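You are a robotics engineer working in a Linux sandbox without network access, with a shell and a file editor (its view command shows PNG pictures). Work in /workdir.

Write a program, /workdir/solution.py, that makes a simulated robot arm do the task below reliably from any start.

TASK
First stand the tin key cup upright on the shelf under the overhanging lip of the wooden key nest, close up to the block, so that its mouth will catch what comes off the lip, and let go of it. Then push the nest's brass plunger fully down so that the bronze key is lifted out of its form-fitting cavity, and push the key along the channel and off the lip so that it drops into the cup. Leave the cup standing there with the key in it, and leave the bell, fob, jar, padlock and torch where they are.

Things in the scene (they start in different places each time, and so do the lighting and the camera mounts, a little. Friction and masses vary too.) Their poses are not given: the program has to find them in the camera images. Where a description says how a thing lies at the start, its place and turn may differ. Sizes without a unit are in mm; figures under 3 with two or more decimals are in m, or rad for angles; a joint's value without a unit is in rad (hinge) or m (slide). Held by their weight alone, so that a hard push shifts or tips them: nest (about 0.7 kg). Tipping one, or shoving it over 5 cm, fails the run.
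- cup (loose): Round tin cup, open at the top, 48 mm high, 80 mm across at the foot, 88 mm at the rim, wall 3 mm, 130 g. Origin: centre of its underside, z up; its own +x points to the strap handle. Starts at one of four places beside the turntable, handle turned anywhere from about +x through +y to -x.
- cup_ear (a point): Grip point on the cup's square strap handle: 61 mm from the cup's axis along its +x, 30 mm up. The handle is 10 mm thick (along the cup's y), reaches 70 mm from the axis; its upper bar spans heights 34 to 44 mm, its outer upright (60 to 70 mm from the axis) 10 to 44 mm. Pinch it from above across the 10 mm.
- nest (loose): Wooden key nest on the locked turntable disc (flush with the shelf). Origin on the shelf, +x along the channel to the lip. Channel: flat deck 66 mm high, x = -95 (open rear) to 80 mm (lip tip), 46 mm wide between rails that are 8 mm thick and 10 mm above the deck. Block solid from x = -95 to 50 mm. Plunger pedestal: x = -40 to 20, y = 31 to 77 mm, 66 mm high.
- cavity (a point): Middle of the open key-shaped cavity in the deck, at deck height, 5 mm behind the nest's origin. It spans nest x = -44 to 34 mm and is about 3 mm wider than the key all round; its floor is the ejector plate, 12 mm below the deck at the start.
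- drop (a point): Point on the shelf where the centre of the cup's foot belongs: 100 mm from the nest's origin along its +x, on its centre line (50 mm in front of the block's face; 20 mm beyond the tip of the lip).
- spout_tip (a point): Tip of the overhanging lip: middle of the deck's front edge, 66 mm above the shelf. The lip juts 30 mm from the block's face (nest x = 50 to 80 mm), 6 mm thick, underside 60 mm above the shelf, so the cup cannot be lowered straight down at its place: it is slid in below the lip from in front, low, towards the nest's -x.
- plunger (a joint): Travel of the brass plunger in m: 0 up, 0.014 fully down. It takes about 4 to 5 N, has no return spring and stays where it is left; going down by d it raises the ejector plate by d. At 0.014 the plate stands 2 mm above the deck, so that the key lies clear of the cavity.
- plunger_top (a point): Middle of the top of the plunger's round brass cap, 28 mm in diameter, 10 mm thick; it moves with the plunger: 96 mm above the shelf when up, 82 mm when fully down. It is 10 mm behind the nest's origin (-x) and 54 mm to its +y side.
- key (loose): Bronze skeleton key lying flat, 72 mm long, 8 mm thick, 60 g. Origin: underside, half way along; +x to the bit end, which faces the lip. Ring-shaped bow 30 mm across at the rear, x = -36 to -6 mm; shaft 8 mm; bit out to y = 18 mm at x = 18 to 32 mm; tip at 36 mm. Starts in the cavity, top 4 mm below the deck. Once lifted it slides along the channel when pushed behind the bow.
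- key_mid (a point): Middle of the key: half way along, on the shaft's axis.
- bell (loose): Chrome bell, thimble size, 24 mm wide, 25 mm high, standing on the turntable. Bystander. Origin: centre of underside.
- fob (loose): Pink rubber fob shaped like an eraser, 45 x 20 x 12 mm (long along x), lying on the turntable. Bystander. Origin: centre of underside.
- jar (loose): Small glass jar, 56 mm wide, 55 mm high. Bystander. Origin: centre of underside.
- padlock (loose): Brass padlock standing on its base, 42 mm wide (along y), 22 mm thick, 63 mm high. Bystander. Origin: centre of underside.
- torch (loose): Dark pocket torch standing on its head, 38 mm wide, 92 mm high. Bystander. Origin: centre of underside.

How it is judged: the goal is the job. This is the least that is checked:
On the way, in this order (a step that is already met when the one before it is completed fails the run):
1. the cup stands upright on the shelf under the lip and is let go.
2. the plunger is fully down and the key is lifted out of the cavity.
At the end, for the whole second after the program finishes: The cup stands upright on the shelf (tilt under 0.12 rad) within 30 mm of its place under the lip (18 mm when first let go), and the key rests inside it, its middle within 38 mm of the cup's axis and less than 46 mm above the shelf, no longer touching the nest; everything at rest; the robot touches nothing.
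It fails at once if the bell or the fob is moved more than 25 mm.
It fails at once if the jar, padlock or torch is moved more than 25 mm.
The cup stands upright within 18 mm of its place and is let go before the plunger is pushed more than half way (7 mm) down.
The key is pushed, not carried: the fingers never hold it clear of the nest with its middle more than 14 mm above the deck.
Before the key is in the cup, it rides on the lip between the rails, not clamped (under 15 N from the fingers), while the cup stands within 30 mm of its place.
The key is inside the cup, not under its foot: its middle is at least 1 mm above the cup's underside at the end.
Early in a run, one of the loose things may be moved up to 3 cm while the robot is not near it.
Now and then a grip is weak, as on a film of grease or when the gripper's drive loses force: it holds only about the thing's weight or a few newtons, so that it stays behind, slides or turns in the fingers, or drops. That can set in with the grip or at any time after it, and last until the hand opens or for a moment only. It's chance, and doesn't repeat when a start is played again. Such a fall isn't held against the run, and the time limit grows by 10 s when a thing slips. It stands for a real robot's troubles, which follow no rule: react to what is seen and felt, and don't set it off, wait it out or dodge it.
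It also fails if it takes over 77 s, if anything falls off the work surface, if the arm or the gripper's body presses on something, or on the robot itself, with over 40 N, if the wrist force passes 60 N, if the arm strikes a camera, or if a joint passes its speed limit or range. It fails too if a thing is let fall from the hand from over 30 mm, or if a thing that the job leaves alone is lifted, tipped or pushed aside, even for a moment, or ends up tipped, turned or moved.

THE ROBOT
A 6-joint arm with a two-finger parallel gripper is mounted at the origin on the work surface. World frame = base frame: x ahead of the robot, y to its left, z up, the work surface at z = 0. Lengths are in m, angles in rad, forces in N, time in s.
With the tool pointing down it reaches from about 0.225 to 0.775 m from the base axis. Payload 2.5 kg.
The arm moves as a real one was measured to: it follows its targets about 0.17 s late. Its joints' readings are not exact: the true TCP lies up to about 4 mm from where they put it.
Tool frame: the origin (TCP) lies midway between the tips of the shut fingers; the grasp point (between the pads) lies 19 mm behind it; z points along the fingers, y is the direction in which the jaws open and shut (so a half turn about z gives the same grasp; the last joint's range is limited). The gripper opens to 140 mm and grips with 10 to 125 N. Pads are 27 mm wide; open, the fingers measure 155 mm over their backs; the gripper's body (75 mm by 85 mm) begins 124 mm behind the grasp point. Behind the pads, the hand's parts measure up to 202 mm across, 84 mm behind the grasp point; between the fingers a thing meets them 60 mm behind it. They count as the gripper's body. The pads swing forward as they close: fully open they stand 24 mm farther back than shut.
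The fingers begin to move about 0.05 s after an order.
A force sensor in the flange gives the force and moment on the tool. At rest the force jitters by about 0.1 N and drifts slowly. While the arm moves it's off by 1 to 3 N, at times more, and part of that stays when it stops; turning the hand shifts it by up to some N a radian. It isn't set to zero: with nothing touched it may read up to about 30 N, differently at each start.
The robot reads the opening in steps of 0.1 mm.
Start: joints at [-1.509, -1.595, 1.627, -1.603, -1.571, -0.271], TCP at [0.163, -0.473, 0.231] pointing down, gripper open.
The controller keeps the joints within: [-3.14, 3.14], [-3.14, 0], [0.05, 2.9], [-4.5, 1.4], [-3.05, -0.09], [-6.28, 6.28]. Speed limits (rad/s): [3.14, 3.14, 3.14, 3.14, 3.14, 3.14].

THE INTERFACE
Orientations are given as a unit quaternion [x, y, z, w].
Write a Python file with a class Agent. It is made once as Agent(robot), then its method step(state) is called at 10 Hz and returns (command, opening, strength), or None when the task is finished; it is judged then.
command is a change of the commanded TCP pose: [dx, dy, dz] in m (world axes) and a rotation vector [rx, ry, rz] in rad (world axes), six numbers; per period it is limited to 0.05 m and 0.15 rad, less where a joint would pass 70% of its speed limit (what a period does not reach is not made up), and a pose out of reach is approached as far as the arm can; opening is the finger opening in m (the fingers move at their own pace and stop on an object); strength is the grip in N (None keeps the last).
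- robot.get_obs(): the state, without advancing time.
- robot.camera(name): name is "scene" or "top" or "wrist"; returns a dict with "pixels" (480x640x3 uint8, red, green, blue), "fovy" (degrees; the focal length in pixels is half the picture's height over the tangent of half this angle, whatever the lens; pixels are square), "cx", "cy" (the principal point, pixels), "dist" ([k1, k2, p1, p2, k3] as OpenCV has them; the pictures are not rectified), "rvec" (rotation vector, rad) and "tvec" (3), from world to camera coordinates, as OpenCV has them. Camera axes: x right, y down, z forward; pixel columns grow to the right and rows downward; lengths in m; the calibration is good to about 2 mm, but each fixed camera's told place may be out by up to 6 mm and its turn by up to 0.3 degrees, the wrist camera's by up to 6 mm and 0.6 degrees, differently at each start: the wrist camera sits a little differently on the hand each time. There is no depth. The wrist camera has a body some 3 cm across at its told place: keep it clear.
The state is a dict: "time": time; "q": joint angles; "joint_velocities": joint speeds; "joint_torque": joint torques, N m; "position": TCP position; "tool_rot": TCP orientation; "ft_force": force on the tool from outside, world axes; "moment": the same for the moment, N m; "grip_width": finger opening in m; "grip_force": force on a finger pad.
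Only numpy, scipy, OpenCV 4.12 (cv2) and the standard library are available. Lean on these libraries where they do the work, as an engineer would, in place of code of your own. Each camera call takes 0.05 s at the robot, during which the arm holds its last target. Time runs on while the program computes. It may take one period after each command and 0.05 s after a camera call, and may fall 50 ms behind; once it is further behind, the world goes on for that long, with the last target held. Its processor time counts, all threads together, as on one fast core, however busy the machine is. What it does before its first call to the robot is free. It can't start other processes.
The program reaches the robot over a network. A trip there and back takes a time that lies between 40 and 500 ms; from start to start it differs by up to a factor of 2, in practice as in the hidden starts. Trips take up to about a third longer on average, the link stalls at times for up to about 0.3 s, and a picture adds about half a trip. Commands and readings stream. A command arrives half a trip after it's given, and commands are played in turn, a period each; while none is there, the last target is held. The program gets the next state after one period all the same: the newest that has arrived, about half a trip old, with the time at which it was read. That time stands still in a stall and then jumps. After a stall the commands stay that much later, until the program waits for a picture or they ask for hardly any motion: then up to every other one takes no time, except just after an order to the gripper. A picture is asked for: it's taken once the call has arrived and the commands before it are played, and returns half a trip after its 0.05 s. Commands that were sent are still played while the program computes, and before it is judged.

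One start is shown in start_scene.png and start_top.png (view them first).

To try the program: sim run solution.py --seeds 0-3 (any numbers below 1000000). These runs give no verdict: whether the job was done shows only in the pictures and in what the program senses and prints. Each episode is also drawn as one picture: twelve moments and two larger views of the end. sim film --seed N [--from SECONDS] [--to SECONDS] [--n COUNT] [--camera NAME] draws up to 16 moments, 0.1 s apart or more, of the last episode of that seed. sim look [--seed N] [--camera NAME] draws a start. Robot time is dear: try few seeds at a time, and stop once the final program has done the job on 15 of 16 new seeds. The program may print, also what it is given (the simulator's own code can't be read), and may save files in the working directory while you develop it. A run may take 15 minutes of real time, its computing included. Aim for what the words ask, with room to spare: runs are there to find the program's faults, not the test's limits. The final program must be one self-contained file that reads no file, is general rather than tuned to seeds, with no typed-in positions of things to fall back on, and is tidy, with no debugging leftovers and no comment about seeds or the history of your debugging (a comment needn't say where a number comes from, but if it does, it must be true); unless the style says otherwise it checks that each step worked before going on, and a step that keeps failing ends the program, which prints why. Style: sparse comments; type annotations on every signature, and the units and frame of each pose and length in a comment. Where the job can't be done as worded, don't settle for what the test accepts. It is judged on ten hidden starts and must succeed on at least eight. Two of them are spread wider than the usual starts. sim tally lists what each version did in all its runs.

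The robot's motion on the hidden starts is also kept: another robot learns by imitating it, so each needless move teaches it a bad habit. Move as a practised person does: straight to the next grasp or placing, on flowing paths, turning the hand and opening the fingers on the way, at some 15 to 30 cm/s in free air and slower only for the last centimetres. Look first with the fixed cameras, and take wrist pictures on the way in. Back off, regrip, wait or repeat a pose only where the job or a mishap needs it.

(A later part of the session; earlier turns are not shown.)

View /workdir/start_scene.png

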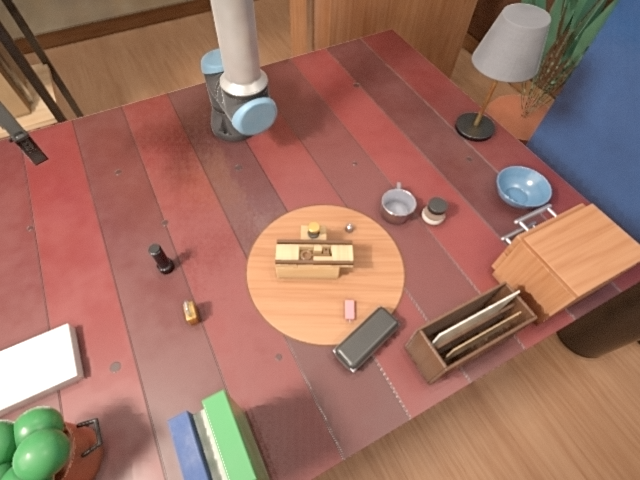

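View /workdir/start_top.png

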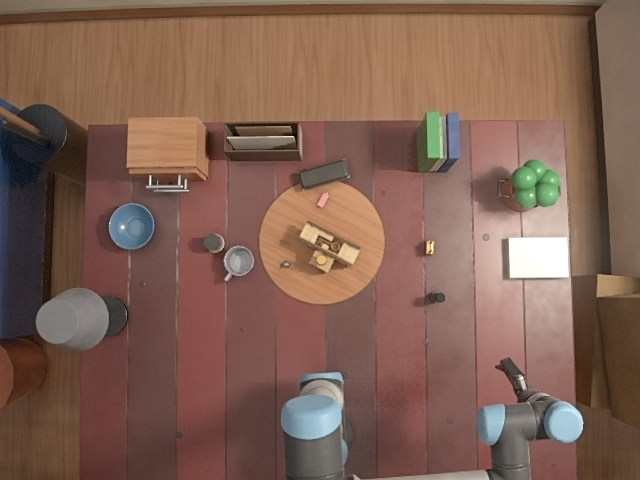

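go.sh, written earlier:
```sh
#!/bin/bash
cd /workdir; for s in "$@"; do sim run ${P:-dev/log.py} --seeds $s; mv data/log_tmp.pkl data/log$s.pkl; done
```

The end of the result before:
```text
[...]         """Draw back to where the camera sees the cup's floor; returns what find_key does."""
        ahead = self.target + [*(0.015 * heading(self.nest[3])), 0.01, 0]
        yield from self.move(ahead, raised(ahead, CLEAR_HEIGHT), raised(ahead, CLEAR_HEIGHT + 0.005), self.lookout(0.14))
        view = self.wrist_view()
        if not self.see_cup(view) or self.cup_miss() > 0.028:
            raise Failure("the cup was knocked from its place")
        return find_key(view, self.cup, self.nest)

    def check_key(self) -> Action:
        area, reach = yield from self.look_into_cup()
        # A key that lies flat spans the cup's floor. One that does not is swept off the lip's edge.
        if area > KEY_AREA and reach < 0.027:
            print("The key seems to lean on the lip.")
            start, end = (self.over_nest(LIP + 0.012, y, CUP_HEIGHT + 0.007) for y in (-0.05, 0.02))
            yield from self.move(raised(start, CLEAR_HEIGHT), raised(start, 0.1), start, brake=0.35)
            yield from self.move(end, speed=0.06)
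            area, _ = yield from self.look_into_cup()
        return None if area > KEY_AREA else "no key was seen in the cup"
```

```bash
cd /workdir && wc -l solution.py && sed -n 1,420p solution.py
```

```bash
cd /workdir && sed -n 420,860p solution.py
```

```bash
cd /workdir && cat dev/go.sh dev/log.py dev/f1.py; sim tally
```

```text
910 solution.py
"""Stand the key cup under the nest's lip, press the plunger, and push the key into the cup.

Lengths are in m, angles in rad, forces in N and times in s. A pose is [x, y, z, yaw] in the
world (robot base) frame unless a comment names another frame. The hand always points down;
its yaw is the heading of the tool's +x, the side that carries the wrist camera.
"""
from collections.abc import Callable, Generator
from dataclasses import dataclass
from typing import Any

import cv2
import numpy as np
from scipy.interpolate import BSpline
from scipy.ndimage import gaussian_filter1d
from scipy.optimize import least_squares
from scipy.spatial.transform import Rotation

cv2.setNumThreads(1)

Array = np.ndarray

# Cup frame, m.
CUP_RADIUS = 0.044
CUP_HEIGHT = 0.048
CUP_WALL = 0.003
HANDLE_TOP = 0.044
HANDLE_HALF_WIDTH = 0.005

# Nest frame, m.
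DECK = 0.066
LIP_UNDERSIDE = 0.060
RAIL_TOP = 0.076
REAR, LIP = -0.095, 0.080
RAIL_INNER, RAIL_OUTER = 0.023, 0.031
PEDESTAL = (-0.040, 0.020, 0.031, 0.077)  # x from, x to, y from, y to
CAP = np.array([-0.010, 0.054, 0.096])
CAP_RADIUS = 0.014
PLUNGER_TRAVEL = 0.014
DROP_X = 0.100

WORK_CENTRE, WORK_HALF = np.array([0.5, 0.0]), np.array([0.25, 0.48])  # m, world xy: the area searched
DISC_RADIUS = 0.19  # m, the turntable as measured in the top picture

# Weights on log red, green and blue; the ratios do not change with shading.
BRIGHT = np.array([0.3, 0.5, 0.2], np.float32)
RED = np.array([1.0, -1.0, 0.0], np.float32)
YELLOW = np.array([0.0, 1.0, -1.0], np.float32)
TIN = 0.3 * BRIGHT - RED
PALE_WOOD = YELLOW - RED + 0.2 * BRIGHT

NEST_TURNS = np.linspace(-0.2, 0.2, 5)  # rad, tried round a known yaw
GOOD_FIT = 0.45  # share of an outline that must be found in a picture


class Failure(Exception):
    """A step of the job could not be done."""


def wrap(angle: float | Array) -> float | Array:
    return (angle + np.pi) % (2 * np.pi) - np.pi


def wound(yaw: float) -> float:
    """A held cup's yaw, in the one turn that keeps the last joint well inside its range."""
    return wrap(yaw + 1.5 * np.pi) - 1.5 * np.pi


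def heading(angle: float | Array) -> Array:
    return np.stack([np.cos(angle), np.sin(angle)], axis=-1)


def to_world(pose: Array, points: Array) -> Array:
    """Points (m) of the frame at `pose`, in the world frame."""
    return Rotation.from_rotvec([0, 0, pose[3]]).apply(points) + pose[:3]


def to_local(pose: Array, points: Array) -> Array:
    """World points (m) in the frame at `pose`."""
    return Rotation.from_rotvec([0, 0, -pose[3]]).apply(points - pose[:3])


# ---------------------------------------------------------------- vision


class View:
    """One picture with its calibration."""

    def __init__(self, shot: dict[str, Any], mount_error: Array | None = None) -> None:
        focal = shot["pixels"].shape[0] / 2 / np.tan(np.radians(shot["fovy"]) / 2)
        self.matrix = np.array([[focal, 0, shot["cx"]], [0, focal, shot["cy"]], [0, 0, 1]])
        self.dist = np.asarray(shot["dist"], float)
        self.log = np.log(cv2.GaussianBlur(shot["pixels"].astype(np.float32), (0, 0), 0.7) + 8)
        # World to camera frame; mount_error is [shift (m), rotation vector] in the camera frame.
        self.rot, self.shift = Rotation.from_rotvec(shot["rvec"]), np.asarray(shot["tvec"], float)
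        if mount_error is not None:
            turn = Rotation.from_rotvec(mount_error[3:])
            self.rot, self.shift = turn * self.rot, turn.apply(self.shift) + mount_error[:3]
        self.eye = -self.rot.inv().apply(self.shift)  # m, world

    def move(self, offset: Array) -> None:
        """Correct the camera's place, so that all it sees lies `offset` (m, world) farther on."""
        self.eye = self.eye + offset
        self.shift = -self.rot.apply(self.eye)

    def scale_at(self, pose: Array) -> float:
        """Pixels per mm at this pose."""
        return self.matrix[0, 0] / np.linalg.norm(self.eye - pose[:3]) / 1000

    def project(self, points: Array) -> Array:
        """Pixels of world points (m)."""
        return cv2.projectPoints(points, self.rot.as_rotvec(), self.shift, self.matrix, self.dist)[0][:, 0]


class Plan:
    """A view redrawn on a level square of the world (m): columns run along x, rows along y."""

    def __init__(self, view: View, centre: Array, half: float, height: float, cell: float) -> None:
        size = 2 * round(half / cell) + 1
        self.cell, self.corner = cell, np.asarray(centre[:2]) - cell * (size // 2)
        to_camera = view.rot.as_matrix() @ np.array([[cell, 0, self.corner[0]], [0, cell, self.corner[1]], [0, 0, height]])
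        to_camera[:, 2] += view.shift
        maps = cv2.initUndistortRectifyMap(view.matrix, view.dist, np.linalg.inv(to_camera), np.eye(3), (size, size), cv2.CV_32FC1)
        self.log = cv2.remap(view.log, *maps, cv2.INTER_LINEAR, borderMode=cv2.BORDER_REPLICATE)
        self.seen = (maps[0] >= 0) & (maps[0] < view.log.shape[1]) & (maps[1] >= 0) & (maps[1] < view.log.shape[0])
        self.xy = self.corner + cell * np.dstack(np.meshgrid(np.arange(size), np.arange(size)))

    def distance(self, point: Array) -> Array:
        """Of each cell from a world point, m."""
        return np.linalg.norm(self.xy - point[:2], axis=-1)

    def peak(self, score: Array) -> tuple[Array, float]:
        """World xy (m) and value of the best cell; a smaller map lies centred on the plan."""
        _, value, _, cell = cv2.minMaxLoc(score)
        return self.corner + self.cell * (np.array(cell) + (len(self.log) - len(score)) / 2), value

    def stencil(self, half: float, yaw: float = 0.0) -> tuple[Array, Array]:
        """x and y (m) of a template's cells, in a frame turned by `yaw` about its middle."""
        steps = self.cell * np.arange(-round(half / self.cell), round(half / self.cell) + 1)
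        x, y = np.meshgrid(steps, steps)
        return x * np.cos(yaw) + y * np.sin(yaw), y * np.cos(yaw) - x * np.sin(yaw)


def correlate(image: Array, template: Array) -> Array:
    return cv2.matchTemplate(image, template.astype(np.float32), cv2.TM_CCOEFF_NORMED)


@dataclass
class Edge:
    """A polyline (m, model frame); seen from the camera, `colour` is greater on its left."""

    points: Array
    colour: Array


def line(start: tuple, end: tuple, colour: Array, count: int = 8) -> Edge:
    return Edge(np.linspace(start, end, count), colour)


def arc(radius: float, z: float, colour: Array) -> Edge:
    """A level circle about the origin, run anticlockwise, with a gap at +x."""
    return Edge(np.column_stack([radius * heading(np.linspace(0.3, 2 * np.pi - 0.3, 50)), np.full(50, z)]), colour)


def fit_edges(view: View, edges: list[Edge], place: Callable[[Array, Array], Array], guess: Array,
              spread: Array, reaches: tuple[float, ...]) -> tuple[Array, float]:
    """Fit `place(parameters, model points) -> world points` to the picture's edges.

    `spread` is the guess's standard deviation (0 fixes a parameter), `reaches` the search widths
    in pixels, wide to narrow. Returns the parameters and the share of the points that lie on an edge.
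    """
    points = np.vstack([edge.points for edge in edges])
    ahead = points + 0.05 * np.vstack([np.gradient(edge.points, axis=0) for edge in edges])
    colours = np.vstack([np.tile(edge.colour, (len(edge.points), 1)) for edge in edges])
    rows, columns = view.log.shape[:2]
    scaled = np.zeros(len(guess))
    for reach in reaches:
        pixels = view.project(place(guess + scaled * spread, points))
        along = view.project(place(guess + scaled * spread, ahead)) - pixels
        left = along[:, ::-1] * [1, -1] / np.linalg.norm(along, axis=1, keepdims=True)
        offsets = np.arange(-reach, reach + 0.1, 0.25)
        probes = (pixels[:, None] + offsets[:, None] * left[:, None]).astype(np.float32)
        profiles = np.einsum("nkc,nc->nk", cv2.remap(view.log, probes, None, cv2.INTER_LINEAR, borderMode=cv2.BORDER_REPLICATE), colours)
        slopes = 4 * gaussian_filter1d(profiles, 3, axis=1, order=1, mode="nearest")
        inside = np.all((pixels > 0) & (pixels < [columns - 1, rows - 1]), axis=1)
        found = inside & (slopes.max(axis=1) > 0.012)
        targets = pixels + offsets[slopes.argmax(axis=1), None] * left
        tolerance = max(0.6, reach / 6)

        def misses(trial: Array) -> Array:
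            return np.sum((view.project(place(guess + trial * spread, points)) - targets) * left, axis=1)

        def residuals(trial: Array) -> Array:
            squashed = np.arcsinh(misses(trial)[found] / tolerance)
            return np.concatenate([squashed, trial])

        scaled = least_squares(residuals, scaled, loss="soft_l1", max_nfev=8, ftol=1e-3).x
    on_edge = found & (np.abs(misses(scaled)) < max(1.2, 0.4 * reaches[-1]))
    return guess + scaled * spread, float(on_edge.sum() / max(inside.sum(), 20))


def calibrate_wrist(shot: dict[str, Any], state: dict[str, Any]) -> Array:
    """The wrist camera's mount error (see View), from the outline of the fully open pads."""
    view = View(shot)
    x, inner, outer, tip = 0.0128, 0.0707, 0.0768, -0.0257  # m, tool frame, averaged from pictures
    edges = []
    for side in (1, -1):
        corners = np.array([(-x, inner, tip - 0.035), (-x, inner, tip), (x, inner, tip), (x, outer, tip), (x, outer, tip - 0.05)]) * [1, side, 1]
        for start, end, count in zip(corners, corners[1:], (12, 12, 5, 12)):
            edges.append(line(0.85 * start + 0.15 * end, 0.15 * start + 0.85 * end, side * (BRIGHT + RED), count))
    tool = Rotation.from_quat(state["tool_rot"])

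    def place(error: Array, points: Array) -> Array:
        seen = view.rot.apply(tool.apply(points) + state["position"]) + view.shift
        return view.rot.inv().apply(Rotation.from_rotvec(error[3:]).apply(seen) + error[:3] - view.shift)

    error, share = fit_edges(view, edges, place, np.zeros(6), np.repeat([0.003, 0.004], 3), (24, 12, 5, 3))
    return error if share > GOOD_FIT else np.zeros(6)


def refine_cup(view: View, guess: Array, spread: Array) -> tuple[Array, float]:
    """The cup's pose fitted to its rim and, unless the yaw is fixed, to its handle; see fit_edges."""
    per_mm = view.scale_at(guess)
    edges = [arc(CUP_RADIUS, CUP_HEIGHT, TIN)]
    if per_mm > 1:  # Close up, the bright rim shows against the inner wall, even in glare.
        edges.append(arc(CUP_RADIUS - CUP_WALL, CUP_HEIGHT, -0.5 * BRIGHT))
    if spread[3]:
        edges += [line((0.049, -HANDLE_HALF_WIDTH, HANDLE_TOP), (0.067, -HANDLE_HALF_WIDTH, HANDLE_TOP), TIN),
                  line((0.067, HANDLE_HALF_WIDTH, HANDLE_TOP), (0.049, HANDLE_HALF_WIDTH, HANDLE_TOP), TIN)]
    return fit_edges(view, edges, to_world, guess, spread, (max(3, 6 * per_mm), max(2, 3 * per_mm), 3))


def find_cup(view: View, centre: Array, half: float, yaw: float | None = None) -> tuple[Array, float]:
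    """The standing cup's pose within `half` (m) of world point `centre`, and the quality of the fit.

    The handle is looked for only if no `yaw` is given.
    """
    plan = Plan(view, centre, half + 0.06, CUP_HEIGHT, 0.002)
    radii = np.hypot(*plan.stencil(0.06))
    red, bright = np.clip(plan.log @ RED, 0.0, 0.3), plan.log @ BRIGHT
    rim = np.exp(-((radii - CUP_RADIUS + CUP_WALL / 2) / 0.002) ** 2) - np.exp(-((radii - CUP_RADIUS + 0.006) / 0.002) ** 2)
    xy, _ = plan.peak(correlate(red, radii > CUP_RADIUS)
                      + 2 * correlate(np.clip(bright - cv2.GaussianBlur(bright, (0, 0), 2), -0.1, 0.1), rim))
    if yaw is not None:
        return refine_cup(view, np.array([*xy, 0, yaw]), np.array([0.01, 0.01, 0, 0]))
    # The handle is the spoke that is greyer than the ground on both sides of it.
    yaws = np.radians(np.arange(0, 360, 2))
    spokes = (xy + np.linspace(0.051, 0.066, 6)[:, None, None] * heading(yaws) - plan.corner) / plan.cell
    grey = cv2.remap(0.15 * bright - red, spokes.astype(np.float32), None, cv2.INTER_LINEAR, borderMode=cv2.BORDER_REPLICATE)
    grey = gaussian_filter1d(grey.mean(axis=0), 1.5, mode="wrap")
    yaw = yaws[np.argmax(grey - np.maximum(np.roll(grey, 6), np.roll(grey, -6)))]
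    return refine_cup(view, np.array([*xy, 0, yaw]), np.array([0.01, 0.01, 0, 0.2]))


def nest_edges(eye: Array) -> list[Edge]:
    """The nest's outline in its own frame, as seen from `eye` (m, nest frame)."""
    # From afar the rails are too thin to show their hue; close up, hue tells them from their shadows.
    inner, outer = (BRIGHT, BRIGHT) if np.linalg.norm(eye) > 0.6 else (YELLOW + 0.15 * BRIGHT, YELLOW + RED + 0.3 * BRIGHT)
    edges = []
    for low, high in ((RAIL_INNER, RAIL_OUTER), (-RAIL_OUTER, -RAIL_INNER)):
        for y, sign in ((low, -1), (high, 1)):
            z = DECK if sign * (eye[1] - y) > 0 else RAIL_TOP
            edges.append(line((REAR + 0.005, y, z), (LIP - 0.005, y, z), sign * (inner if abs(y) == RAIL_INNER else outer), 24))
    x0, x1, y0, y1 = PEDESTAL
    edges += [line((LIP, -0.018, DECK), (LIP, 0.018, DECK), PALE_WOOD, 12),
              line((REAR, 0.018, DECK), (REAR, -0.018, DECK), PALE_WOOD, 12),
              line((x1, y0 + 0.012, DECK), (x1, y1 - 0.003, DECK), PALE_WOOD),
              line((x0, y1 - 0.003, DECK), (x0, y0 + 0.012, DECK), PALE_WOOD),
              line((x1 - 0.003, y1, DECK), (x0 + 0.003, y1, DECK), PALE_WOOD)]
    return edges


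def find_nest(view: View, centre: Array, half: float, yaws: Array, cup: Array | None = None) -> tuple[Array, float]:
    """The nest's pose within `half` (m) of `centre` and near one of `yaws`, and the fit's quality.

    A single yaw is kept as it is. The picture of a cup at pose `cup` is ignored.
    """
    plan = Plan(view, centre, half + 0.105, DECK + 0.004, 0.003)
    image = plan.log @ PALE_WOOD
    usable = plan.seen if cup is None else plan.seen & (plan.distance(cup) > CUP_RADIUS + 0.008)
    image[~usable] = np.median(image[usable])
    image -= cv2.GaussianBlur(image, (0, 0), 6)
    trials = []
    for yaw in yaws:
        x, y = plan.stencil(0.105, yaw)
        length = (x > REAR) & (x < LIP)
        template = 1.0 * (length & (abs(y) < RAIL_INNER)) - 0.5 * (length & (abs(y) >= RAIL_INNER) & (abs(y) < RAIL_OUTER))
        template += (x > PEDESTAL[0]) & (x < PEDESTAL[1]) & (y > PEDESTAL[2]) & (y < PEDESTAL[3])
        template[(np.hypot(x + 0.026, y) < 0.018) | ((abs(x - 0.01) < 0.024) & (abs(y) < 0.007))] = 0
        template = cv2.GaussianBlur(template, (0, 0), 0.8)
        xy, score = plan.peak(correlate(image, template - cv2.GaussianBlur(template, (0, 0), 6)))
        trials.append((score, np.array([*xy, 0, yaw])))
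    _, guess = max(trials, key=lambda trial: trial[0])
    per_mm = view.scale_at(guess)
    return fit_edges(view, nest_edges(to_local(guess, view.eye)), to_world, guess, np.array([0.01, 0.01, 0, 0.05 * (len(yaws) > 1)]),
                     (max(2.5, 5 * per_mm),) * 3)


@dataclass
class Bystander:
    name: str
    radius: float  # m, of its footprint
    height: float  # m
    colour: Array  # in which it stands out from its surroundings
    levels: tuple[float, ...]  # m, heights at which its axis shows that colour
    on_disc: bool


BYSTANDERS = (Bystander("fob", 0.025, 0.012, 0.3 * BRIGHT - YELLOW, (0.012,), True),
              Bystander("bell", 0.012, 0.025, -YELLOW - RED - 0.3 * BRIGHT, (0.015,), True),
              Bystander("padlock", 0.024, 0.063, YELLOW - 0.3 * RED, (0.025,), False),
              Bystander("torch", 0.019, 0.092, -BRIGHT - RED, (0.02, 0.05, 0.08), False),
              Bystander("jar", 0.028, 0.055, -RED, (0.055,), False))


def find_disc(view: View) -> Array:
    """World xy (m) of the turntable's middle."""
    plan = Plan(view, WORK_CENTRE, 0.6, 0.0, 0.005)
    return plan.peak(correlate(np.clip(plan.log @ YELLOW, 0.05, 0.3), np.hypot(*plan.stencil(0.22)) < DISC_RADIUS))[0]


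def blob_score(plan: Plan, thing: Bystander, rank: int) -> Array:
    """The thing's colour in each cell, less the `rank`th highest on a ring round the cell."""
    image = cv2.GaussianBlur(plan.log @ thing.colour, (0, 0), 0.3 * thing.radius / plan.cell)
    ring = np.rint(heading(np.arange(12) * np.pi / 6) * (thing.radius + 0.012) / plan.cell).astype(int)
    return image - np.sort([np.roll(image, shift, (0, 1)) for shift in ring], axis=0)[-rank]


def nest_distance(nest: Array, xy: Array) -> Array:
    """Level distance (m) of world points from the channel and from the pedestal, on a last axis."""
    offset = xy - nest[:2]
    local = np.stack([offset @ heading(nest[3]), offset @ heading(nest[3] + np.pi / 2)], axis=-1)[..., None, :]
    low = np.array([[REAR, -RAIL_OUTER], [PEDESTAL[0], 0.0]])
    high = np.array([[LIP, RAIL_OUTER], [PEDESTAL[1], PEDESTAL[3]]])
    beyond = np.maximum(low - local, local - high)
    return np.linalg.norm(np.maximum(beyond, 0), axis=-1) + np.minimum(beyond.max(axis=-1), 0)


def find_bystanders(top: View, scene: View, disc: Array, nest: Array, cup: Array) -> Array:
    """World xy (m) of each of BYSTANDERS: where its colour stands out in both views."""
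    places: list[Array] = []
    for thing in BYSTANDERS:
        centre, half = (disc, DISC_RADIUS + 0.04) if thing.on_disc else (WORK_CENTRE, WORK_HALF[1] + 0.04)
        above, aslant = ([Plan(view, centre, half, level, 0.004) for level in thing.levels] for view in (top, scene))
        score = np.mean([blob_score(plan, thing, 1) for plan in above], axis=0)
        score += 0.6 * np.maximum(np.mean([blob_score(plan, thing, 3) for plan in aslant], axis=0), 0)
        plan = above[0]
        free = (nest_distance(nest, plan.xy).min(axis=-1) > 0.01) & (plan.distance(cup) > CUP_RADIUS + thing.radius + 0.01)
        free &= plan.distance(to_world(cup, np.array([0.06, 0, 0]))) > 0.02
        if thing.on_disc:
            free &= plan.distance(disc) < DISC_RADIUS - 0.015
        else:
            free &= np.all(abs(plan.xy - WORK_CENTRE) < WORK_HALF, axis=-1) & (plan.distance(disc) > 0.12)
        for other, place in zip(BYSTANDERS, places):
            free &= plan.distance(place) > other.radius + 0.012
        places.append(plan.peak(np.where(free, score, -1))[0])
    return np.array(places)


def follow_bystanders(before: View, after: View, places: Array) -> Array:
    """The bystanders' world xy (m) in a later picture; one that is hidden keeps its place."""
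    places = places.copy()
    for thing, place in zip(BYSTANDERS, places):
        half = thing.radius + 0.3 * thing.height
        old = Plan(before, place, half, thing.height / 2, 0.002)
        new = Plan(after, place, half + 0.04, thing.height / 2, 0.002)
        xy, score = new.peak(correlate(new.log @ thing.colour, old.log @ thing.colour))
        if score > 0.85 and np.linalg.norm(xy - place) > 0.006:
            place[:] = xy
    return places


def find_key(view: View, cup: Array, nest: Array) -> tuple[float, float]:
    """Area (m^2) of bronze in the cup's mouth, and how far (m) from the axis it reaches, away from the lip."""
    plan = Plan(view, cup, CUP_RADIUS, CUP_HEIGHT, 0.001)

    def sight_lines(z: float) -> Array:
        """World xy (m) at height z of the line of sight through each cell."""
        return plan.xy + (view.eye[:2] - plan.xy) * (z - CUP_HEIGHT) / (view.eye[2] - CUP_HEIGHT)

    from_lip = np.min([nest_distance(nest, sight_lines(z))[..., 0] for z in (LIP_UNDERSIDE, RAIL_TOP)], axis=0)
    mouth = (plan.distance(cup) < CUP_RADIUS - 0.005) & (from_lip > 0.004)
    warmth = plan.log @ (RED + YELLOW)
    bronze = mouth & (warmth > np.percentile(warmth[mouth], 30) + 0.2)
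    bronze = cv2.morphologyEx(bronze.astype(np.uint8), cv2.MORPH_OPEN, np.ones((3, 3))) > 0
    radii = np.linalg.norm(sight_lines(0.007) - cup[:2], axis=-1)
    return bronze.sum() * plan.cell ** 2, radii[bronze & (from_lip > 0.015)].max(initial=0)


# ---------------------------------------------------------------- paths

PERIOD = 0.1  # s
FREE_SPEED = 0.28  # m/s
EAR = 0.063  # m, from the cup's axis to the TCP when the handle is held
EAR_HEIGHT = 0.013  # m, of the TCP above the cup's foot
CARRY_HEIGHT = 0.016  # m, of the cup's foot: low, so that a cup that slips stays upright
SLIDE_HEIGHT = 0.006  # m, of the cup's foot under the lip
DROOP = 0.012  # m, allowed for a cup that turns in the fingers
SAFE_GAP = 0.014  # m, the least gap at which the cup is moved past a thing
FREE_NEAR, FREE_FAR = 0.20, 0.725  # m, least distance from the base and greatest world x for the carry
STAGE_X, PLACE_X = 0.145, 0.103  # m, nest frame: the cup's axis before and after it is slid in

# The cup and the hand holding it, as upright cylinders: x, y, radius, underside (m, cup frame).
CARRIED = np.array([(0.0, 0.0, CUP_RADIUS, 0.0), (EAR, 0.0, 0.020, 0.010),
                    (EAR, 0.030, 0.020, 0.080), (EAR, -0.030, 0.020, 0.080)])


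def curve(controls: list[Array] | Array, count: int = 100) -> Array:
    """Poses along the clamped B-spline with these control poses."""
    degree = min(3, len(controls) - 1)
    knots = np.pad(np.linspace(0, 1, len(controls) - degree + 1), degree, mode="edge")
    return BSpline(knots, np.array(controls), degree)(np.linspace(0, 1, count))


def timed(path: Array, speed: float, brake: float) -> Array:
    """One pose a period along `path`, at up to `speed` (m/s), stopping at `brake` (m/s^2)."""
    steps = np.diff(path, axis=0)
    swing = wrap(np.diff(np.arctan2(path[:, 1], path[:, 0])))
    # Turning counts as distance, so that the hand and the last joint keep within their rates.
    lengths = np.max([np.linalg.norm(steps[:, :3], axis=1), speed / 1.3 * abs(steps[:, 3]),
                      speed / 1.8 * abs(steps[:, 3] - swing)], axis=0) + 1e-9
```

```text
                      speed / 1.8 * abs(steps[:, 3] - swing)], axis=0) + 1e-9
    bends = np.linalg.norm(np.diff(steps[:, :3] / lengths[:, None], axis=0), axis=1) / lengths[1:]
    speeds = np.pad(np.minimum(speed, np.sqrt(0.9 / (bends + 1e-9))), 1)
    for i, length in enumerate(lengths):
        speeds[i + 1] = min(speeds[i + 1], np.sqrt(speeds[i] ** 2 + 2 * 0.7 * length))
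    for i, length in reversed(list(enumerate(lengths))):
        speeds[i] = min(speeds[i], np.sqrt(speeds[i + 1] ** 2 + 2 * brake * length))
    times = np.concatenate([[0], np.cumsum(2 * lengths / (speeds[1:] + speeds[:-1]))])
    ticks = np.linspace(0, times[-1], int(np.ceil(times[-1] / PERIOD)) + 1)[1:]
    return np.column_stack([np.interp(ticks, times, column) for column in path.T])


def hand_on(cup: Array) -> Array:
    """Hand pose(s) pinching the handle of the cup at these pose(s), with the camera over the cup."""
    hand = cup + [0, 0, EAR_HEIGHT, np.pi]
    hand[..., :2] += EAR * heading(cup[..., 3])
    return hand


def cup_in(hand: Array) -> Array:
    """The inverse of hand_on, for one pose."""
    return hand + [*(EAR * heading(hand[3])), -EAR_HEIGHT, -np.pi]


def raised(pose: Array, z: float) -> Array:
    return np.array([pose[0], pose[1], z, pose[3]])


def clearances(cups: Array, nest: Array, places: Array, droop: float = np.inf, parts: Array = CARRIED) -> Array:
    """Gaps (m) from `parts`, a row per cup pose: to each bystander, the nest's two parts, and the free area's bounds.

    The cup is taken to hang `droop` (m) too low; by default it cannot pass over anything.
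    """
    yaws = cups[:, 3, None]
    xy = cups[:, None, :2] + parts[:, :1] * heading(yaws) + parts[:, 1:2] * heading(yaws + np.pi / 2)
    beside = np.concatenate([np.linalg.norm(xy[:, :, None] - places, axis=-1) - [thing.radius for thing in BYSTANDERS],
                             nest_distance(nest, xy)], axis=-1) - parts[:, 2:3]
    undersides = cups[:, 2, None] + parts[:, 3] - np.where(parts[:, 3] < CUP_HEIGHT, droop, 0)
    above = undersides[..., None] - [*(thing.height for thing in BYSTANDERS), RAIL_TOP, CAP[2]]
    gaps = np.hypot(np.maximum(beside, 0), np.maximum(above, 0)) + np.minimum(np.maximum(beside, above), 0)
    bounds = np.minimum(FREE_FAR - xy[..., 0], np.linalg.norm(xy, axis=-1) - FREE_NEAR) - parts[:, 2]
    return np.dstack([gaps, bounds]).min(axis=1)


def fit_route(cup: Array, nest: Array, places: Array, guess: Array, side: int) -> tuple[Array, float]:
    """A short, smooth path of cup poses from `cup` to the front of the lip, and its cost.

    `guess` holds five world control points (m): xy for a path at carrying height, xyz for one that
    may climb. The handle ends on this `side` of the channel (+1: the nest's +y), where the
    wrist camera sees the lip and the hand is nearly turned for the key.
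    """
    margin, count, axes = 0.028, 40, guess.shape[1]
    stage, place = to_world(nest, np.array([(STAGE_X, 0, CARRY_HEIGHT), (PLACE_X, 0, 0)]))
    basis = curve(np.eye(8), count)
    facing = wound(nest[3])
    at_end = np.append(np.full(len(BYSTANDERS) + 2, 0.018), min(0.018, FREE_FAR - CUP_RADIUS - stage[0]))

    def controls(free: Array) -> Array:
        """`free` holds the control points, the end's world xy offset from `stage`, and the handle's turn."""
        points = np.vstack([cup[:3], np.tile([*cup[:2], CARRY_HEIGHT], (6, 1)), stage + [*free[-3:-1], 0]])
        points[2:-1, :axes] = free[:-3].reshape(-1, axes)
        return np.column_stack([points, np.interp(range(8), (1, 7), (cup[3], facing + free[-1]))])

    def residuals(free: Array) -> Array:
        polygon = controls(free)
        path = basis @ polygon
        gaps = clearances(np.vstack([path, [*place, path[-1, 3]]]), nest, places, DROOP if axes == 3 else np.inf)
        gaps, placed = gaps[:-1], gaps[-1, :len(BYSTANDERS)]
        # The full margin cannot be had close to either end.
        from_start, from_end = (np.linalg.norm(path[:, :2] - end[:2], axis=1, keepdims=True) for end in (cup, stage))
        wanted = np.minimum(margin, np.minimum(gaps[0] + 0.15 * from_start, at_end + 0.1 * from_end))
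        stretch = np.sqrt(np.linalg.norm(np.gradient(path[:, :3], axis=0), axis=1, keepdims=True) + 0.002)
        return np.concatenate([np.diff(polygon[1:, :3], axis=0).ravel(), np.diff(polygon[1:, :3], 2, axis=0).ravel(),
                               4 * (polygon[2:-1, 2] - CARRY_HEIGHT), (120 * stretch * np.maximum(wanted - gaps, 0)).ravel(),
                               24 * np.maximum(0.018 - placed, 0), 24 * np.maximum(at_end - gaps[-1], 0), 8 * free[-3:-1],
                               [0.12 * (free[-1] - side * np.pi / 2), 0.04 * (facing + free[-1] - cup[3])]])

    turns = sorted(side * np.radians([50, 100]))
    lower = [*np.tile([-1, -1, CARRY_HEIGHT][:axes], 5), -0.025, -0.025, turns[0]]
    upper = [*np.ones(guess.size), 0.025, 0.025, turns[1]]
    fit = least_squares(residuals, [*guess.ravel(), 0, 0, side * 1.2], bounds=(lower, upper),
                        x_scale=[*np.full(guess.size + 2, 0.05), 0.5], max_nfev=25, ftol=5e-3)
    return curve(controls(fit.x), 200), fit.cost


def plan_carry(cup: Array, nest: Array, places: Array) -> Array:
    """Cup poses to the front of the lip: round things if there is room, else over them."""
    if to_local(nest, cup[:3])[0] > LIP and nest_distance(nest, cup[:2])[0] < CUP_RADIUS + 0.03:
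        return curve([cup, raised(cup, SLIDE_HEIGHT)])  # Already there, and perhaps under the lip.

    def best(guesses: list[Array]) -> Array:
        return min((fit_route(cup, nest, places, guess, side) for guess in guesses for side in (-1, 1)), key=lambda fit: fit[1])[0]

    straight = np.linspace(cup[:2], to_world(nest, np.array([STAGE_X, 0, 0]))[:2], 7)[1:-1]
    if to_local(nest, cup[:3])[0] < LIP:
        past = np.array([(-0.14, 0.15, 0), (-0.03, 0.2, 0), (0.09, 0.22, 0), (0.19, 0.17, 0), (0.2, 0.06, 0)])  # m, nest frame
        guesses = [to_world(nest, past * [1, side, 1])[:, :2] for side in (1, -1)]
    else:
        bow = np.sin(np.linspace(0, np.pi, 7)[1:-1, None]) * 0.1 * heading(nest[3] + np.pi / 2)
        guesses = [straight, straight + bow, straight - bow]
    path = best(guesses)
    gaps = clearances(path, nest, places)
    least = np.minimum(SAFE_GAP, gaps[0] - 0.002)
    least[-1] = min(least[-1], gaps[-1, -1] - 0.01)
    if np.all(gaps.min(axis=0) > least):
        return path
    heights = [(straight, 0.14), *((guess, 0.06) for guess in guesses)]
    return best([np.column_stack([guess, np.full(len(guess), height)]) for guess, height in heights])


# ---------------------------------------------------------------- the job

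Command = tuple[Array, float, float]
Steps = Generator[Command, None, Any]
Action = Generator[Command, None, str | None]  # Returns what went wrong, if anything.

OPEN = 0.028  # m, to take and let go of the handle
GRIP = 25.0  # N: ample for the cup, yet the handle slides before the wrist is overloaded
CLEAR_HEIGHT = 0.125  # m, world z of the TCP: above the tallest things
LOOK_HEIGHT = 0.062  # m, world z of the TCP: just above the cup's rim
LOW_HAND = EAR_HEIGHT + 0.028  # m, world z of the TCP below which a held cup is over free shelf
KEY_AREA = 150e-6  # m^2, the least bronze that counts as the key
PUSH_HEIGHT = DECK + 0.0042  # m, nest z of the TCP: over the raised plate, under the key's top


class Agent:
    def __init__(self, robot: Any) -> None:
        self.robot = robot
        self.opening = OPEN
        self.job = self.run()

    def step(self, state: dict[str, Any]) -> Command | None:
        self.state = state
        try:
            return next(self.job, None)
        except Failure as failure:
            print(f"Stopped: {failure}.")
            return None

    def run(self) -> Steps:
        self.target = self.measured()
        self.survey()
        yield from self.attempt((self.take_cup, self.carry_cup, self.slide_cup_in, self.check_cup), 8,
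                                "the cup could not be stood under the lip")
        yield from self.attempt((self.press_plunger, self.push_key, self.check_key), 3,
                                "the key could not be pushed into the cup")
        print("Done: the key lies in the cup.")

    def attempt(self, actions: tuple[Callable[[], Action], ...], tries: int, complaint: str) -> Steps:
        """Do the actions in turn, starting over whenever one goes wrong."""
        for _ in range(tries):
            for action in actions:
                trouble = yield from action()
                if trouble:
                    print(f"At {self.state['time']:.1f} s {trouble}.")
                    break
            else:
                return
        raise Failure(complaint)

    # Moving

    def measured(self) -> Array:
        """The hand's pose as last read."""
        x_axis = Rotation.from_quat(self.state["tool_rot"]).apply([1, 0, 0])
        return np.array([*self.state["position"], np.arctan2(x_axis[1], x_axis[0])])

    def go(self, pose: Array) -> Command:
        change, self.target = pose - self.target, pose
        return np.array([*change[:3], 0, 0, change[3]]), self.opening, GRIP

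    def move(self, *controls: Array, speed: float = FREE_SPEED, brake: float = 0.6) -> Steps:
        """Along the spline with these control poses; see `timed` for speed and brake."""
        for pose in timed(curve([self.target, *controls]), speed, brake):
            yield self.go(pose)

    def come_down(self, pose: Array) -> Steps:
        """Travel above everything, bowing away from the base, and arrive at `pose` from overhead."""
        above = raised(pose, max(pose[2], CLEAR_HEIGHT + 0.04))
        middle = raised((self.target + above) / 2, max(self.target[2], above[2]))
        middle[:2] *= max(1, min(0.42, np.hypot(*above[:2])) / np.hypot(*middle[:2]))
        lift = [raised(self.target, z) for z in (0.09, CLEAR_HEIGHT) if z > self.target[2] + 0.01]
        yield from self.move(*lift, middle, above, raised(pose, max(pose[2], CLEAR_HEIGHT)), pose)

    def wait(self, done: Callable[[], bool], periods: int = 15) -> Steps:
        for _ in range(periods):
            if done():
                return
            yield self.go(self.target)

    def touch_down(self, force: float, lowest: float, lead: float = 0.002) -> Steps:
        """Sink until the world z force passes `force` (N); False if the TCP gets to z `lowest` (m) first.

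        The target stays at most `lead` (m) below the last reading, which bounds the force at any delay.
        """
        for _ in range(50):
            height = self.state["position"][2]
            if self.state["ft_force"][2] > force or height < lowest:
                break
            yield self.go(raised(self.target, np.clip(height - lead, self.target[2] - lead / 2, self.target[2])))
        return self.state["ft_force"][2] > force

    def over_nest(self, x: float, y: float, z: float) -> Array:
        """The hand pose at this point (m, nest frame) with the jaws along the channel."""
        yaw = self.target[3] + wrap(2 * (self.nest[3] + np.pi / 2 - self.target[3])) / 2
        return np.array([*to_world(self.nest, np.array([x, y, z])), yaw])

    def lookout(self, x: float) -> Array:
        """The hand pose, at this nest x (m), from which the fingers do not hide the channel."""
        return self.over_nest(x, -0.045 * np.sign(np.sin(self.target[3] - self.nest[3])), CLEAR_HEIGHT)

    # Looking

    def wrist_view(self) -> View:
        return View(self.robot.camera("wrist"), self.mount_error)

    def survey(self) -> None:
        """Find everything from the start pose. The two fixed cameras are made to agree on the nest."""
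        shot = self.robot.camera("wrist")
        self.mount_error = calibrate_wrist(shot, self.state)
        wrist = View(shot, self.mount_error)
        self.tcp = wrist.rot.apply(self.state["position"]) + wrist.shift  # m, wrist camera frame
        for _ in range(3):
            top, self.scene = View(self.robot.camera("top")), View(self.robot.camera("scene"))
            disc = find_disc(top)
            nest, nest_fit = find_nest(top, disc, 0.07, np.radians(np.arange(0, 360, 6)))
            aslant, aslant_fit = find_nest(self.scene, nest, 0.03, nest[3] + NEST_TURNS)
            self.nest = (nest + aslant) / 2
            self.scene_nest = np.append(self.nest[:3], aslant[3])  # As the scene camera sees it.
            top.move(self.nest[:3] - nest[:3])
            self.scene.move(self.nest[:3] - aslant[:3])
            (above, above_fit), (side, side_fit) = (find_cup(view, WORK_CENTRE, WORK_HALF[1] + 0.03) for view in (top, self.scene))
            # Glare on the shelf can wash the cup out in one of the views.
            self.cup, cup_fit = (above, above_fit) if above_fit > min(0.8, side_fit) else (side, side_fit)
            self.cup_sure = np.linalg.norm(hand_on(above)[:2] - hand_on(side)[:2]) < 0.015
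            if min(nest_fit, aslant_fit, cup_fit) > GOOD_FIT:
                self.places = self.first_places = find_bystanders(top, self.scene, disc, self.nest, self.cup)
                return
        raise Failure("the fixed cameras do not show the nest and the cup")

    def look_round(self) -> None:
        """Update the nest and the bystanders, which may have been moved since the survey."""
        scene = View(self.robot.camera("scene"))
        scene.move(self.scene.eye - scene.eye)
        nest, fit = find_nest(scene, self.nest, 0.04, self.nest[3] + NEST_TURNS, self.cup)
        if fit > GOOD_FIT:
            self.nest, self.scene_nest = self.nest + nest - self.scene_nest, nest
        self.places = follow_bystanders(self.scene, scene, self.first_places)

    def see_nest(self, view: View, turns: Array) -> None:
        """Update the nest's pose if the picture shows it well, trying these turns from its last yaw."""
        nest, fit = find_nest(view, self.nest, 0.04, self.nest[3] + turns, self.cup)
        if fit > GOOD_FIT:
            self.nest = nest

    def see_cup(self, view: View) -> bool:
        """Update the standing cup's place. Its yaw is kept, as the fingers may hide the handle."""
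        cup, fit = find_cup(view, self.cup, 0.045, self.cup[3])
        if fit > GOOD_FIT:
            self.cup = cup
        return fit > GOOD_FIT

    def search_cup(self) -> Steps:
        """Find the cup and its handle afresh, from well above the place where it was last known."""
        over = raised(self.pinch_pose(), CLEAR_HEIGHT + 0.05)
        yield from self.come_down(over - [*(0.02 * heading(over[3])), 0, 0])
        cup, fit = find_cup(self.wrist_view(), self.cup, 0.15)
        if fit < GOOD_FIT:
            cup, fit = find_cup(View(self.robot.camera("scene")), self.cup, 0.4)
        if fit < GOOD_FIT:
            raise Failure("the cup is not to be seen standing upright")
        self.cup, self.cup_sure = cup, True

    def seat_error(self, view: View) -> Array | None:
        """World offset (m) of the held cup from its proper place in the fingers; None if it has slipped."""
        # The arm lags behind its target, so the hand's pose is taken from the picture's.
        tcp, picture_up = view.rot.inv().apply([self.tcp - view.shift, [0, -1, 0]])
        seated = cup_in(np.array([*tcp, np.arctan2(picture_up[1], picture_up[0])]))
        seen, fit = refine_cup(view, seated, np.array([0.005, 0.005, 0.01, 0]))
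        error = (seen - seated)[:3]
        return error if fit > GOOD_FIT and np.linalg.norm(error) < 0.006 else None

    # The cup

    def pinch_pose(self) -> Array:
        pose = hand_on(np.array([*self.cup[:2], 0, wound(self.cup[3])]))
        turn = wrap(pose[3] - self.target[3])
        if abs(turn) < 0.8:
            pose[3] = self.target[3] + turn
        return pose

    def holding(self) -> bool:
        return abs(self.state["grip_width"] - 2 * HANDLE_HALF_WIDTH) < 0.004

    def firm(self) -> bool:
        return self.state["grip_force"] > 0.6 * GRIP

    def handle_blocked(self) -> bool:
        return clearances(self.cup[None], self.nest, self.places, parts=CARRIED[1:])[0, :-1].min() < 0.007

    def draw_cup_clear(self) -> Steps:
        """Slide the cup to freer ground, with the shut fingers in its mouth."""
        draw, slack = 0.035, 0.025  # m: the cup's travel, and the fingers' before they meet its wall
        self.opening, self.cup_sure = 0.0, False
        yield from self.come_down(raised(self.pinch_pose(), LOOK_HEIGHT) - [*(0.025 * heading(self.cup[3])), 0, 0])
        if not self.see_cup(self.wrist_view()):
            return
        ways = np.pad(heading(np.arange(16) * np.pi / 8), ((0, 0), (0, 2)))
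        room = [clearances(self.cup + share * draw * ways, self.nest, self.places).min(axis=1) for share in (0.5, 1)]
        way = ways[np.argmax(np.minimum(room[0] + 0.01, room[1]))]
        inside = np.array([*self.cup[:2], 0.02, self.target[3]])
        yield from self.move(raised(inside, LOOK_HEIGHT), raised(inside, LOOK_HEIGHT), inside, brake=0.35)
        yield from self.move(inside + (slack + draw) * way, speed=0.08)
        self.cup += draw * way
        yield from self.move(self.target - 0.01 * way, raised(self.target - 0.01 * way, LOOK_HEIGHT))

    def take_cup(self) -> Action:
        """Pinch the handle: from above, or afresh if the open fingers are still astride it."""
        self.opening = OPEN
        if not self.cup_sure:
            yield from self.search_cup()
        from_above = self.target[2] > LOW_HAND
        if from_above:
            if self.handle_blocked():
                yield from self.draw_cup_clear()
                return "the handle was hemmed in, so the cup was drawn clear"
            yield from self.come_down(raised(self.pinch_pose(), LOOK_HEIGHT))
        if not self.see_cup(self.wrist_view()):
            self.cup_sure = False
            return "the cup was not where it had been seen"
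        pinch = self.pinch_pose()
        if from_above:
            if self.handle_blocked():
                return "the handle was too close to something"
            yield from self.move(raised(pinch, LOOK_HEIGHT), raised(pinch, LOOK_HEIGHT - 0.01), pinch, brake=0.35)
        elif np.linalg.norm((pinch - self.target)[:2]) < 0.009:
            yield from self.move(pinch, brake=0.2)
        else:
            self.cup_sure = False
            return "the cup had settled away from the fingers"
        yield self.go(pinch)
        self.unloaded = self.state["ft_force"][2]
        self.opening = 0.0
        yield self.go(pinch)
        self.look_round()
        self.route = plan_carry(cup_in(pinch), self.nest, self.places)
        self.state = self.robot.get_obs()
        yield from self.wait(lambda: self.state["grip_width"] < 0.012)
        yield from self.wait(self.firm, 2)
        if self.holding() and self.firm():
            return None
        self.cup_sure = self.holding()
        yield from self.let_go()
        return "the grip on the handle was weak" if self.cup_sure else "the fingers missed the handle"

    def carry_cup(self) -> Action:
        route = hand_on(self.route)
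        # A route that climbs over something is broken at the foot of the climb, to check the grip.
        climb = int(np.argmax(route[:, 2] > LOW_HAND))
        if climb:
            if trouble := (yield from self.carry_along(route[:climb])):
                return trouble
            if self.seat_error(self.wrist_view()) is None:
                yield from self.set_down()
                return "the cup turned in the fingers"
        return (yield from self.carry_along(route[max(climb - 1, 0):]))

    def carry_along(self, path: Array) -> Action:
        for pose in timed(path, 0.25, 0.6):
            if not self.holding():
                self.cup, self.cup_sure = raised(cup_in(self.measured()), 0), False
                return "the cup slipped out of the fingers"
            if not self.firm() and pose[2] < LOW_HAND:
                yield self.go((self.target + pose) / 2)
                yield from self.set_down()
                return "the grip went weak"
            yield self.go(pose)
        return None

    def slide_cup_in(self) -> Action:
        view = self.wrist_view()
        error = self.seat_error(view)
        if error is None:
            yield from self.set_down()
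            return "the cup turned in the fingers"
        self.cup = raised(cup_in(self.target), 0)
        self.see_nest(view, np.zeros(1))  # Only the lip is in view, which says little about the yaw.
        shift = np.append((to_world(self.nest, np.array([PLACE_X, 0, 0])) - self.cup[:3] - error)[:2], [0, 0])
        low = raised(self.target, EAR_HEIGHT + SLIDE_HEIGHT)
        yield from self.move(low + 0.1 * shift, low + 0.3 * shift, low + shift, raised(low + shift, EAR_HEIGHT + 0.001),
                             speed=0.1, brake=0.2)
        yield from self.set_down()
        return None

    def set_down(self) -> Steps:
        """Lower the cup until the shelf is felt or the hand is as low as it took it, and let go."""
        yield from self.touch_down(self.unloaded + 2.5, EAR_HEIGHT, 0.003 if self.target[2] > EAR_HEIGHT + 0.003 else 0.0015)
        self.cup = raised(cup_in(self.target), 0)
        yield from self.let_go()

    def let_go(self) -> Steps:
        self.opening = OPEN
        yield from self.wait(lambda: self.state["grip_width"] > 0.018)

    def check_cup(self) -> Action:
        """Look at the cup and the nest on the way to the plunger."""
        path = curve([self.target, raised(self.target, 0.08), raised(self.target, CLEAR_HEIGHT + 0.005), self.lookout(0.04)])
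        for pose in timed(path, FREE_SPEED, 0.6):
            if pose[2] > 0.105:
                self.opening = 0.0
            yield self.go(pose)
        view = self.wrist_view()
        self.see_nest(view, NEST_TURNS)
        if self.see_cup(view) and self.cup_miss() < 0.012:
            return None
        self.cup_sure = False
        return "the cup was not standing in its place"

    def cup_miss(self) -> float:
        """The cup's distance (m) from its place under the lip."""
        return float(np.linalg.norm(to_local(self.nest, self.cup[:3])[:2] - [DROP_X, 0]))

    # The key

    def press_plunger(self) -> Action:
        self.opening = 0.0
        self.nest[2] = 0.0
        cap, bottom = self.over_nest(*CAP), CAP[2] - PLUNGER_TRAVEL
        yield from self.move(raised(cap, CLEAR_HEIGHT), raised(cap, CAP[2] + 0.015), raised(cap, CAP[2] + 0.005), brake=0.4)
        # The cap's height is felt on the way down, so that the hand need only creep at the stop.
        free_forces, last_free, depth = [], np.inf, bottom + 0.004
        for _ in range(30):
            height, force = self.state["position"][2], self.state["ft_force"][2]
            if height > CAP[2] + 0.004 or not free_forces:
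                free_forces.append(force)
            elif force > np.median(free_forces) + 2.2:
                if last_free > CAP[2] - 0.004:
                    depth = np.clip(last_free - 0.0015 - PLUNGER_TRAVEL, bottom - 0.0015, depth)
                break
            elif height < depth + 0.0005:
                break
```

```text
#!/bin/bash
cd /workdir; for s in "$@"; do sim run ${P:-dev/log.py} --seeds $s; mv data/log_tmp.pkl data/log$s.pkl; done
import pickle, os, time, numpy as np, types, sys
S=types.ModuleType('S'); sys.modules['S']=S
exec(compile(open('/workdir/solution.py').read(),'solution.py','exec'),S.__dict__)
def P(*a):
    with np.printoptions(precision=1,suppress=True,linewidth=200): print(*[round(float(x),2) if isinstance(x,float) else x for x in a])
def spy(name,show):
    f=getattr(S,name)
    def g(*a,**k):
        r=f(*a,**k); show(a,r); return r
    setattr(S,name,g)
K=np.array([1e3,1e3,1e3,57.3])
def dp(a,b):
    d=a-b; d[3]=S.wrap(d[3]); return d*K
spy('find_nest',lambda a,r: len(a[1])==4 and P('  nest',r[1],dp(r[0],a[1])))
spy('find_cup',lambda a,r: P('  cup',r[1],dp(r[0],a[1]) if len(a[1])==4 else r[0]*K))
spy('refine_cup',lambda a,r: a[2][2]>0 and P('  held',r[1],dp(r[0],a[1])))
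spy('follow_bystanders',lambda a,r: np.abs(r-a[2]).max()>0.003 and P('  moved',(r-a[2]).ravel()*1e3))
spy('plan_carry',lambda a,r: P('  route zmax',r[:,2].max()*1e3,'gap',S.clearances(r,a[1],a[2],0.012)[:,:-1].min()*1e3,'alpha',S.wrap(r[-1,3]-a[1][3])*57.3))
spy('find_key',lambda a,r: P('  key',r[0]*1e6,r[1]*1e3,'cup at',S.to_local(a[2],a[1][:3])*1e3,'nest z',a[2][2]*1e3))
class Rob:
    def __init__(s,r,log): s.r=r; s.log=log
    def camera(s,n):
        c=s.r.camera(n); s.log['pics'].append((n,len(s.log['states']),c)); return c
    def get_obs(s): return s.r.get_obs()
class Agent:
    def __init__(self, robot):
        self.log={'pics':[],'states':[],'targets':[]}
        self.a=S.Agent(Rob(robot,self.log))
    def step(self, state):
        self.log['states'].append(state)
        c=None
        try:
            c=self.a.step(state)
            self.log['targets'].append(np.r_[self.a.target,self.a.opening])
        finally:
            if c is None: pickle.dump(self.log,open(f'/workdir/data/log_tmp.pkl','wb'))
        return c
import pickle, os, time, numpy as np, types, sys
S=types.ModuleType('S'); sys.modules['S']=S
exec(compile(open('/workdir/solution.py').read(),'solution.py','exec'),S.__dict__)
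def P(*a):
    with np.printoptions(precision=1,suppress=True,linewidth=200): print(*[round(float(x),2) if isinstance(x,float) else x for x in a])
def spy(name,show):
    f=getattr(S,name)
    def g(*a,**k):
        r=f(*a,**k); show(a,r); return r
    setattr(S,name,g)
K=np.array([1e3,1e3,1e3,57.3])
def dp(a,b):
    d=a-b; d[3]=S.wrap(d[3]); return d*K
spy('find_nest',lambda a,r: len(a[1])==4 and P('  nest',r[1],dp(r[0],a[1])))
spy('find_cup',lambda a,r: P('  cup',r[1],dp(r[0],a[1]) if len(a[1])==4 else r[0]*K))
spy('refine_cup',lambda a,r: a[2][2]>0 and P('  held',r[1],dp(r[0],a[1])))
spy('follow_bystanders',lambda a,r: np.abs(r-a[2]).max()>0.003 and P('  moved',(r-a[2]).ravel()*1e3))
spy('plan_carry',lambda a,r: P('  route zmax',r[:,2].max()*1e3,'gap',S.clearances(r,a[1],a[2],0.012)[:,:-1].min()*1e3,'alpha',S.wrap(r[-1,3]-a[1][3])*57.3))
spy('find_key',lambda a,r: P('  key',r[0]*1e6,r[1]*1e3,'cup at',S.to_local(a[2],a[1][:3])*1e3,'nest z',a[2][2]*1e3))
class Rob:
    def __init__(s,r,log): s.r=r; s.log=log
    def camera(s,n):
        c=s.r.camera(n); s.log['pics'].append((n,len(s.log['states']),c)); return c
    def get_obs(s): return s.r.get_obs()
class Agent:
    def __init__(self, robot):
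        self.log={'pics':[],'states':[],'targets':[]}
        self.a=S.Agent(Rob(robot,self.log))
    def step(self, state):
        self.log['states'].append(state)
        c=None
        try:
            c=self.a.step(state)
            self.log['targets'].append(np.r_[self.a.target,self.a.opening])
        finally:
            if c is None: pickle.dump(self.log,open(f'/workdir/data/log_tmp.pkl','wb'))
        return c

# faults: blocked handle once, drop mid-carry, first push too high, key reported as leaning
_hb=S.Agent.handle_blocked; n={'hb':0,'carry':0,'push':0,'key':0}
def hb(self):
    n['hb']+=1; return n['hb']==1 or _hb(self)
S.Agent.handle_blocked=hb
_pk=S.Agent.push_key; H=S.PUSH_HEIGHT
def pk(self):
    n['push']+=1; S.PUSH_HEIGHT=H+(0.012 if n['push']==1 else 0); return (yield from _pk(self))
S.Agent.push_key=pk
_fk=S.find_key
def fk(*a):
    r=_fk(*a); n['key']+=1; return (r[0],0.02) if n['key']==2 else r
S.find_key=fk
_step=Agent.step
def step(self,state):
    c=_step(self,state)
    if c is not None and (n['carry'] or state['grip_force']>20):
        n['carry']+=1
        if 14<=n['carry']<=15: c=(c[0],0.05,c[2])
    return c
Agent.step=step
version 1, dev/cap.py: 26 runs, on seeds 0-23; peak wrist force 0 N, highest fall 0 mm, largest shift of a thing to be left alone 0 mm
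version 2, dev/log.py: 7 runs, on seeds 1,4,15,19,21; peak wrist force 22 N, highest fall 22 mm, largest shift of a thing to be left alone 0 mm
version 3, dev/log.py: 8 runs, on seeds 11,30-34; peak wrist force 23 N, highest fall 11 mm, largest shift of a thing to be left alone 0 mm
version 4, dev/f1.py: 1 runs, on seeds 19; peak wrist force 16 N, highest fall 11 mm, largest shift of a thing to be left alone 0 mm
The program as it stands hasn't run.
```

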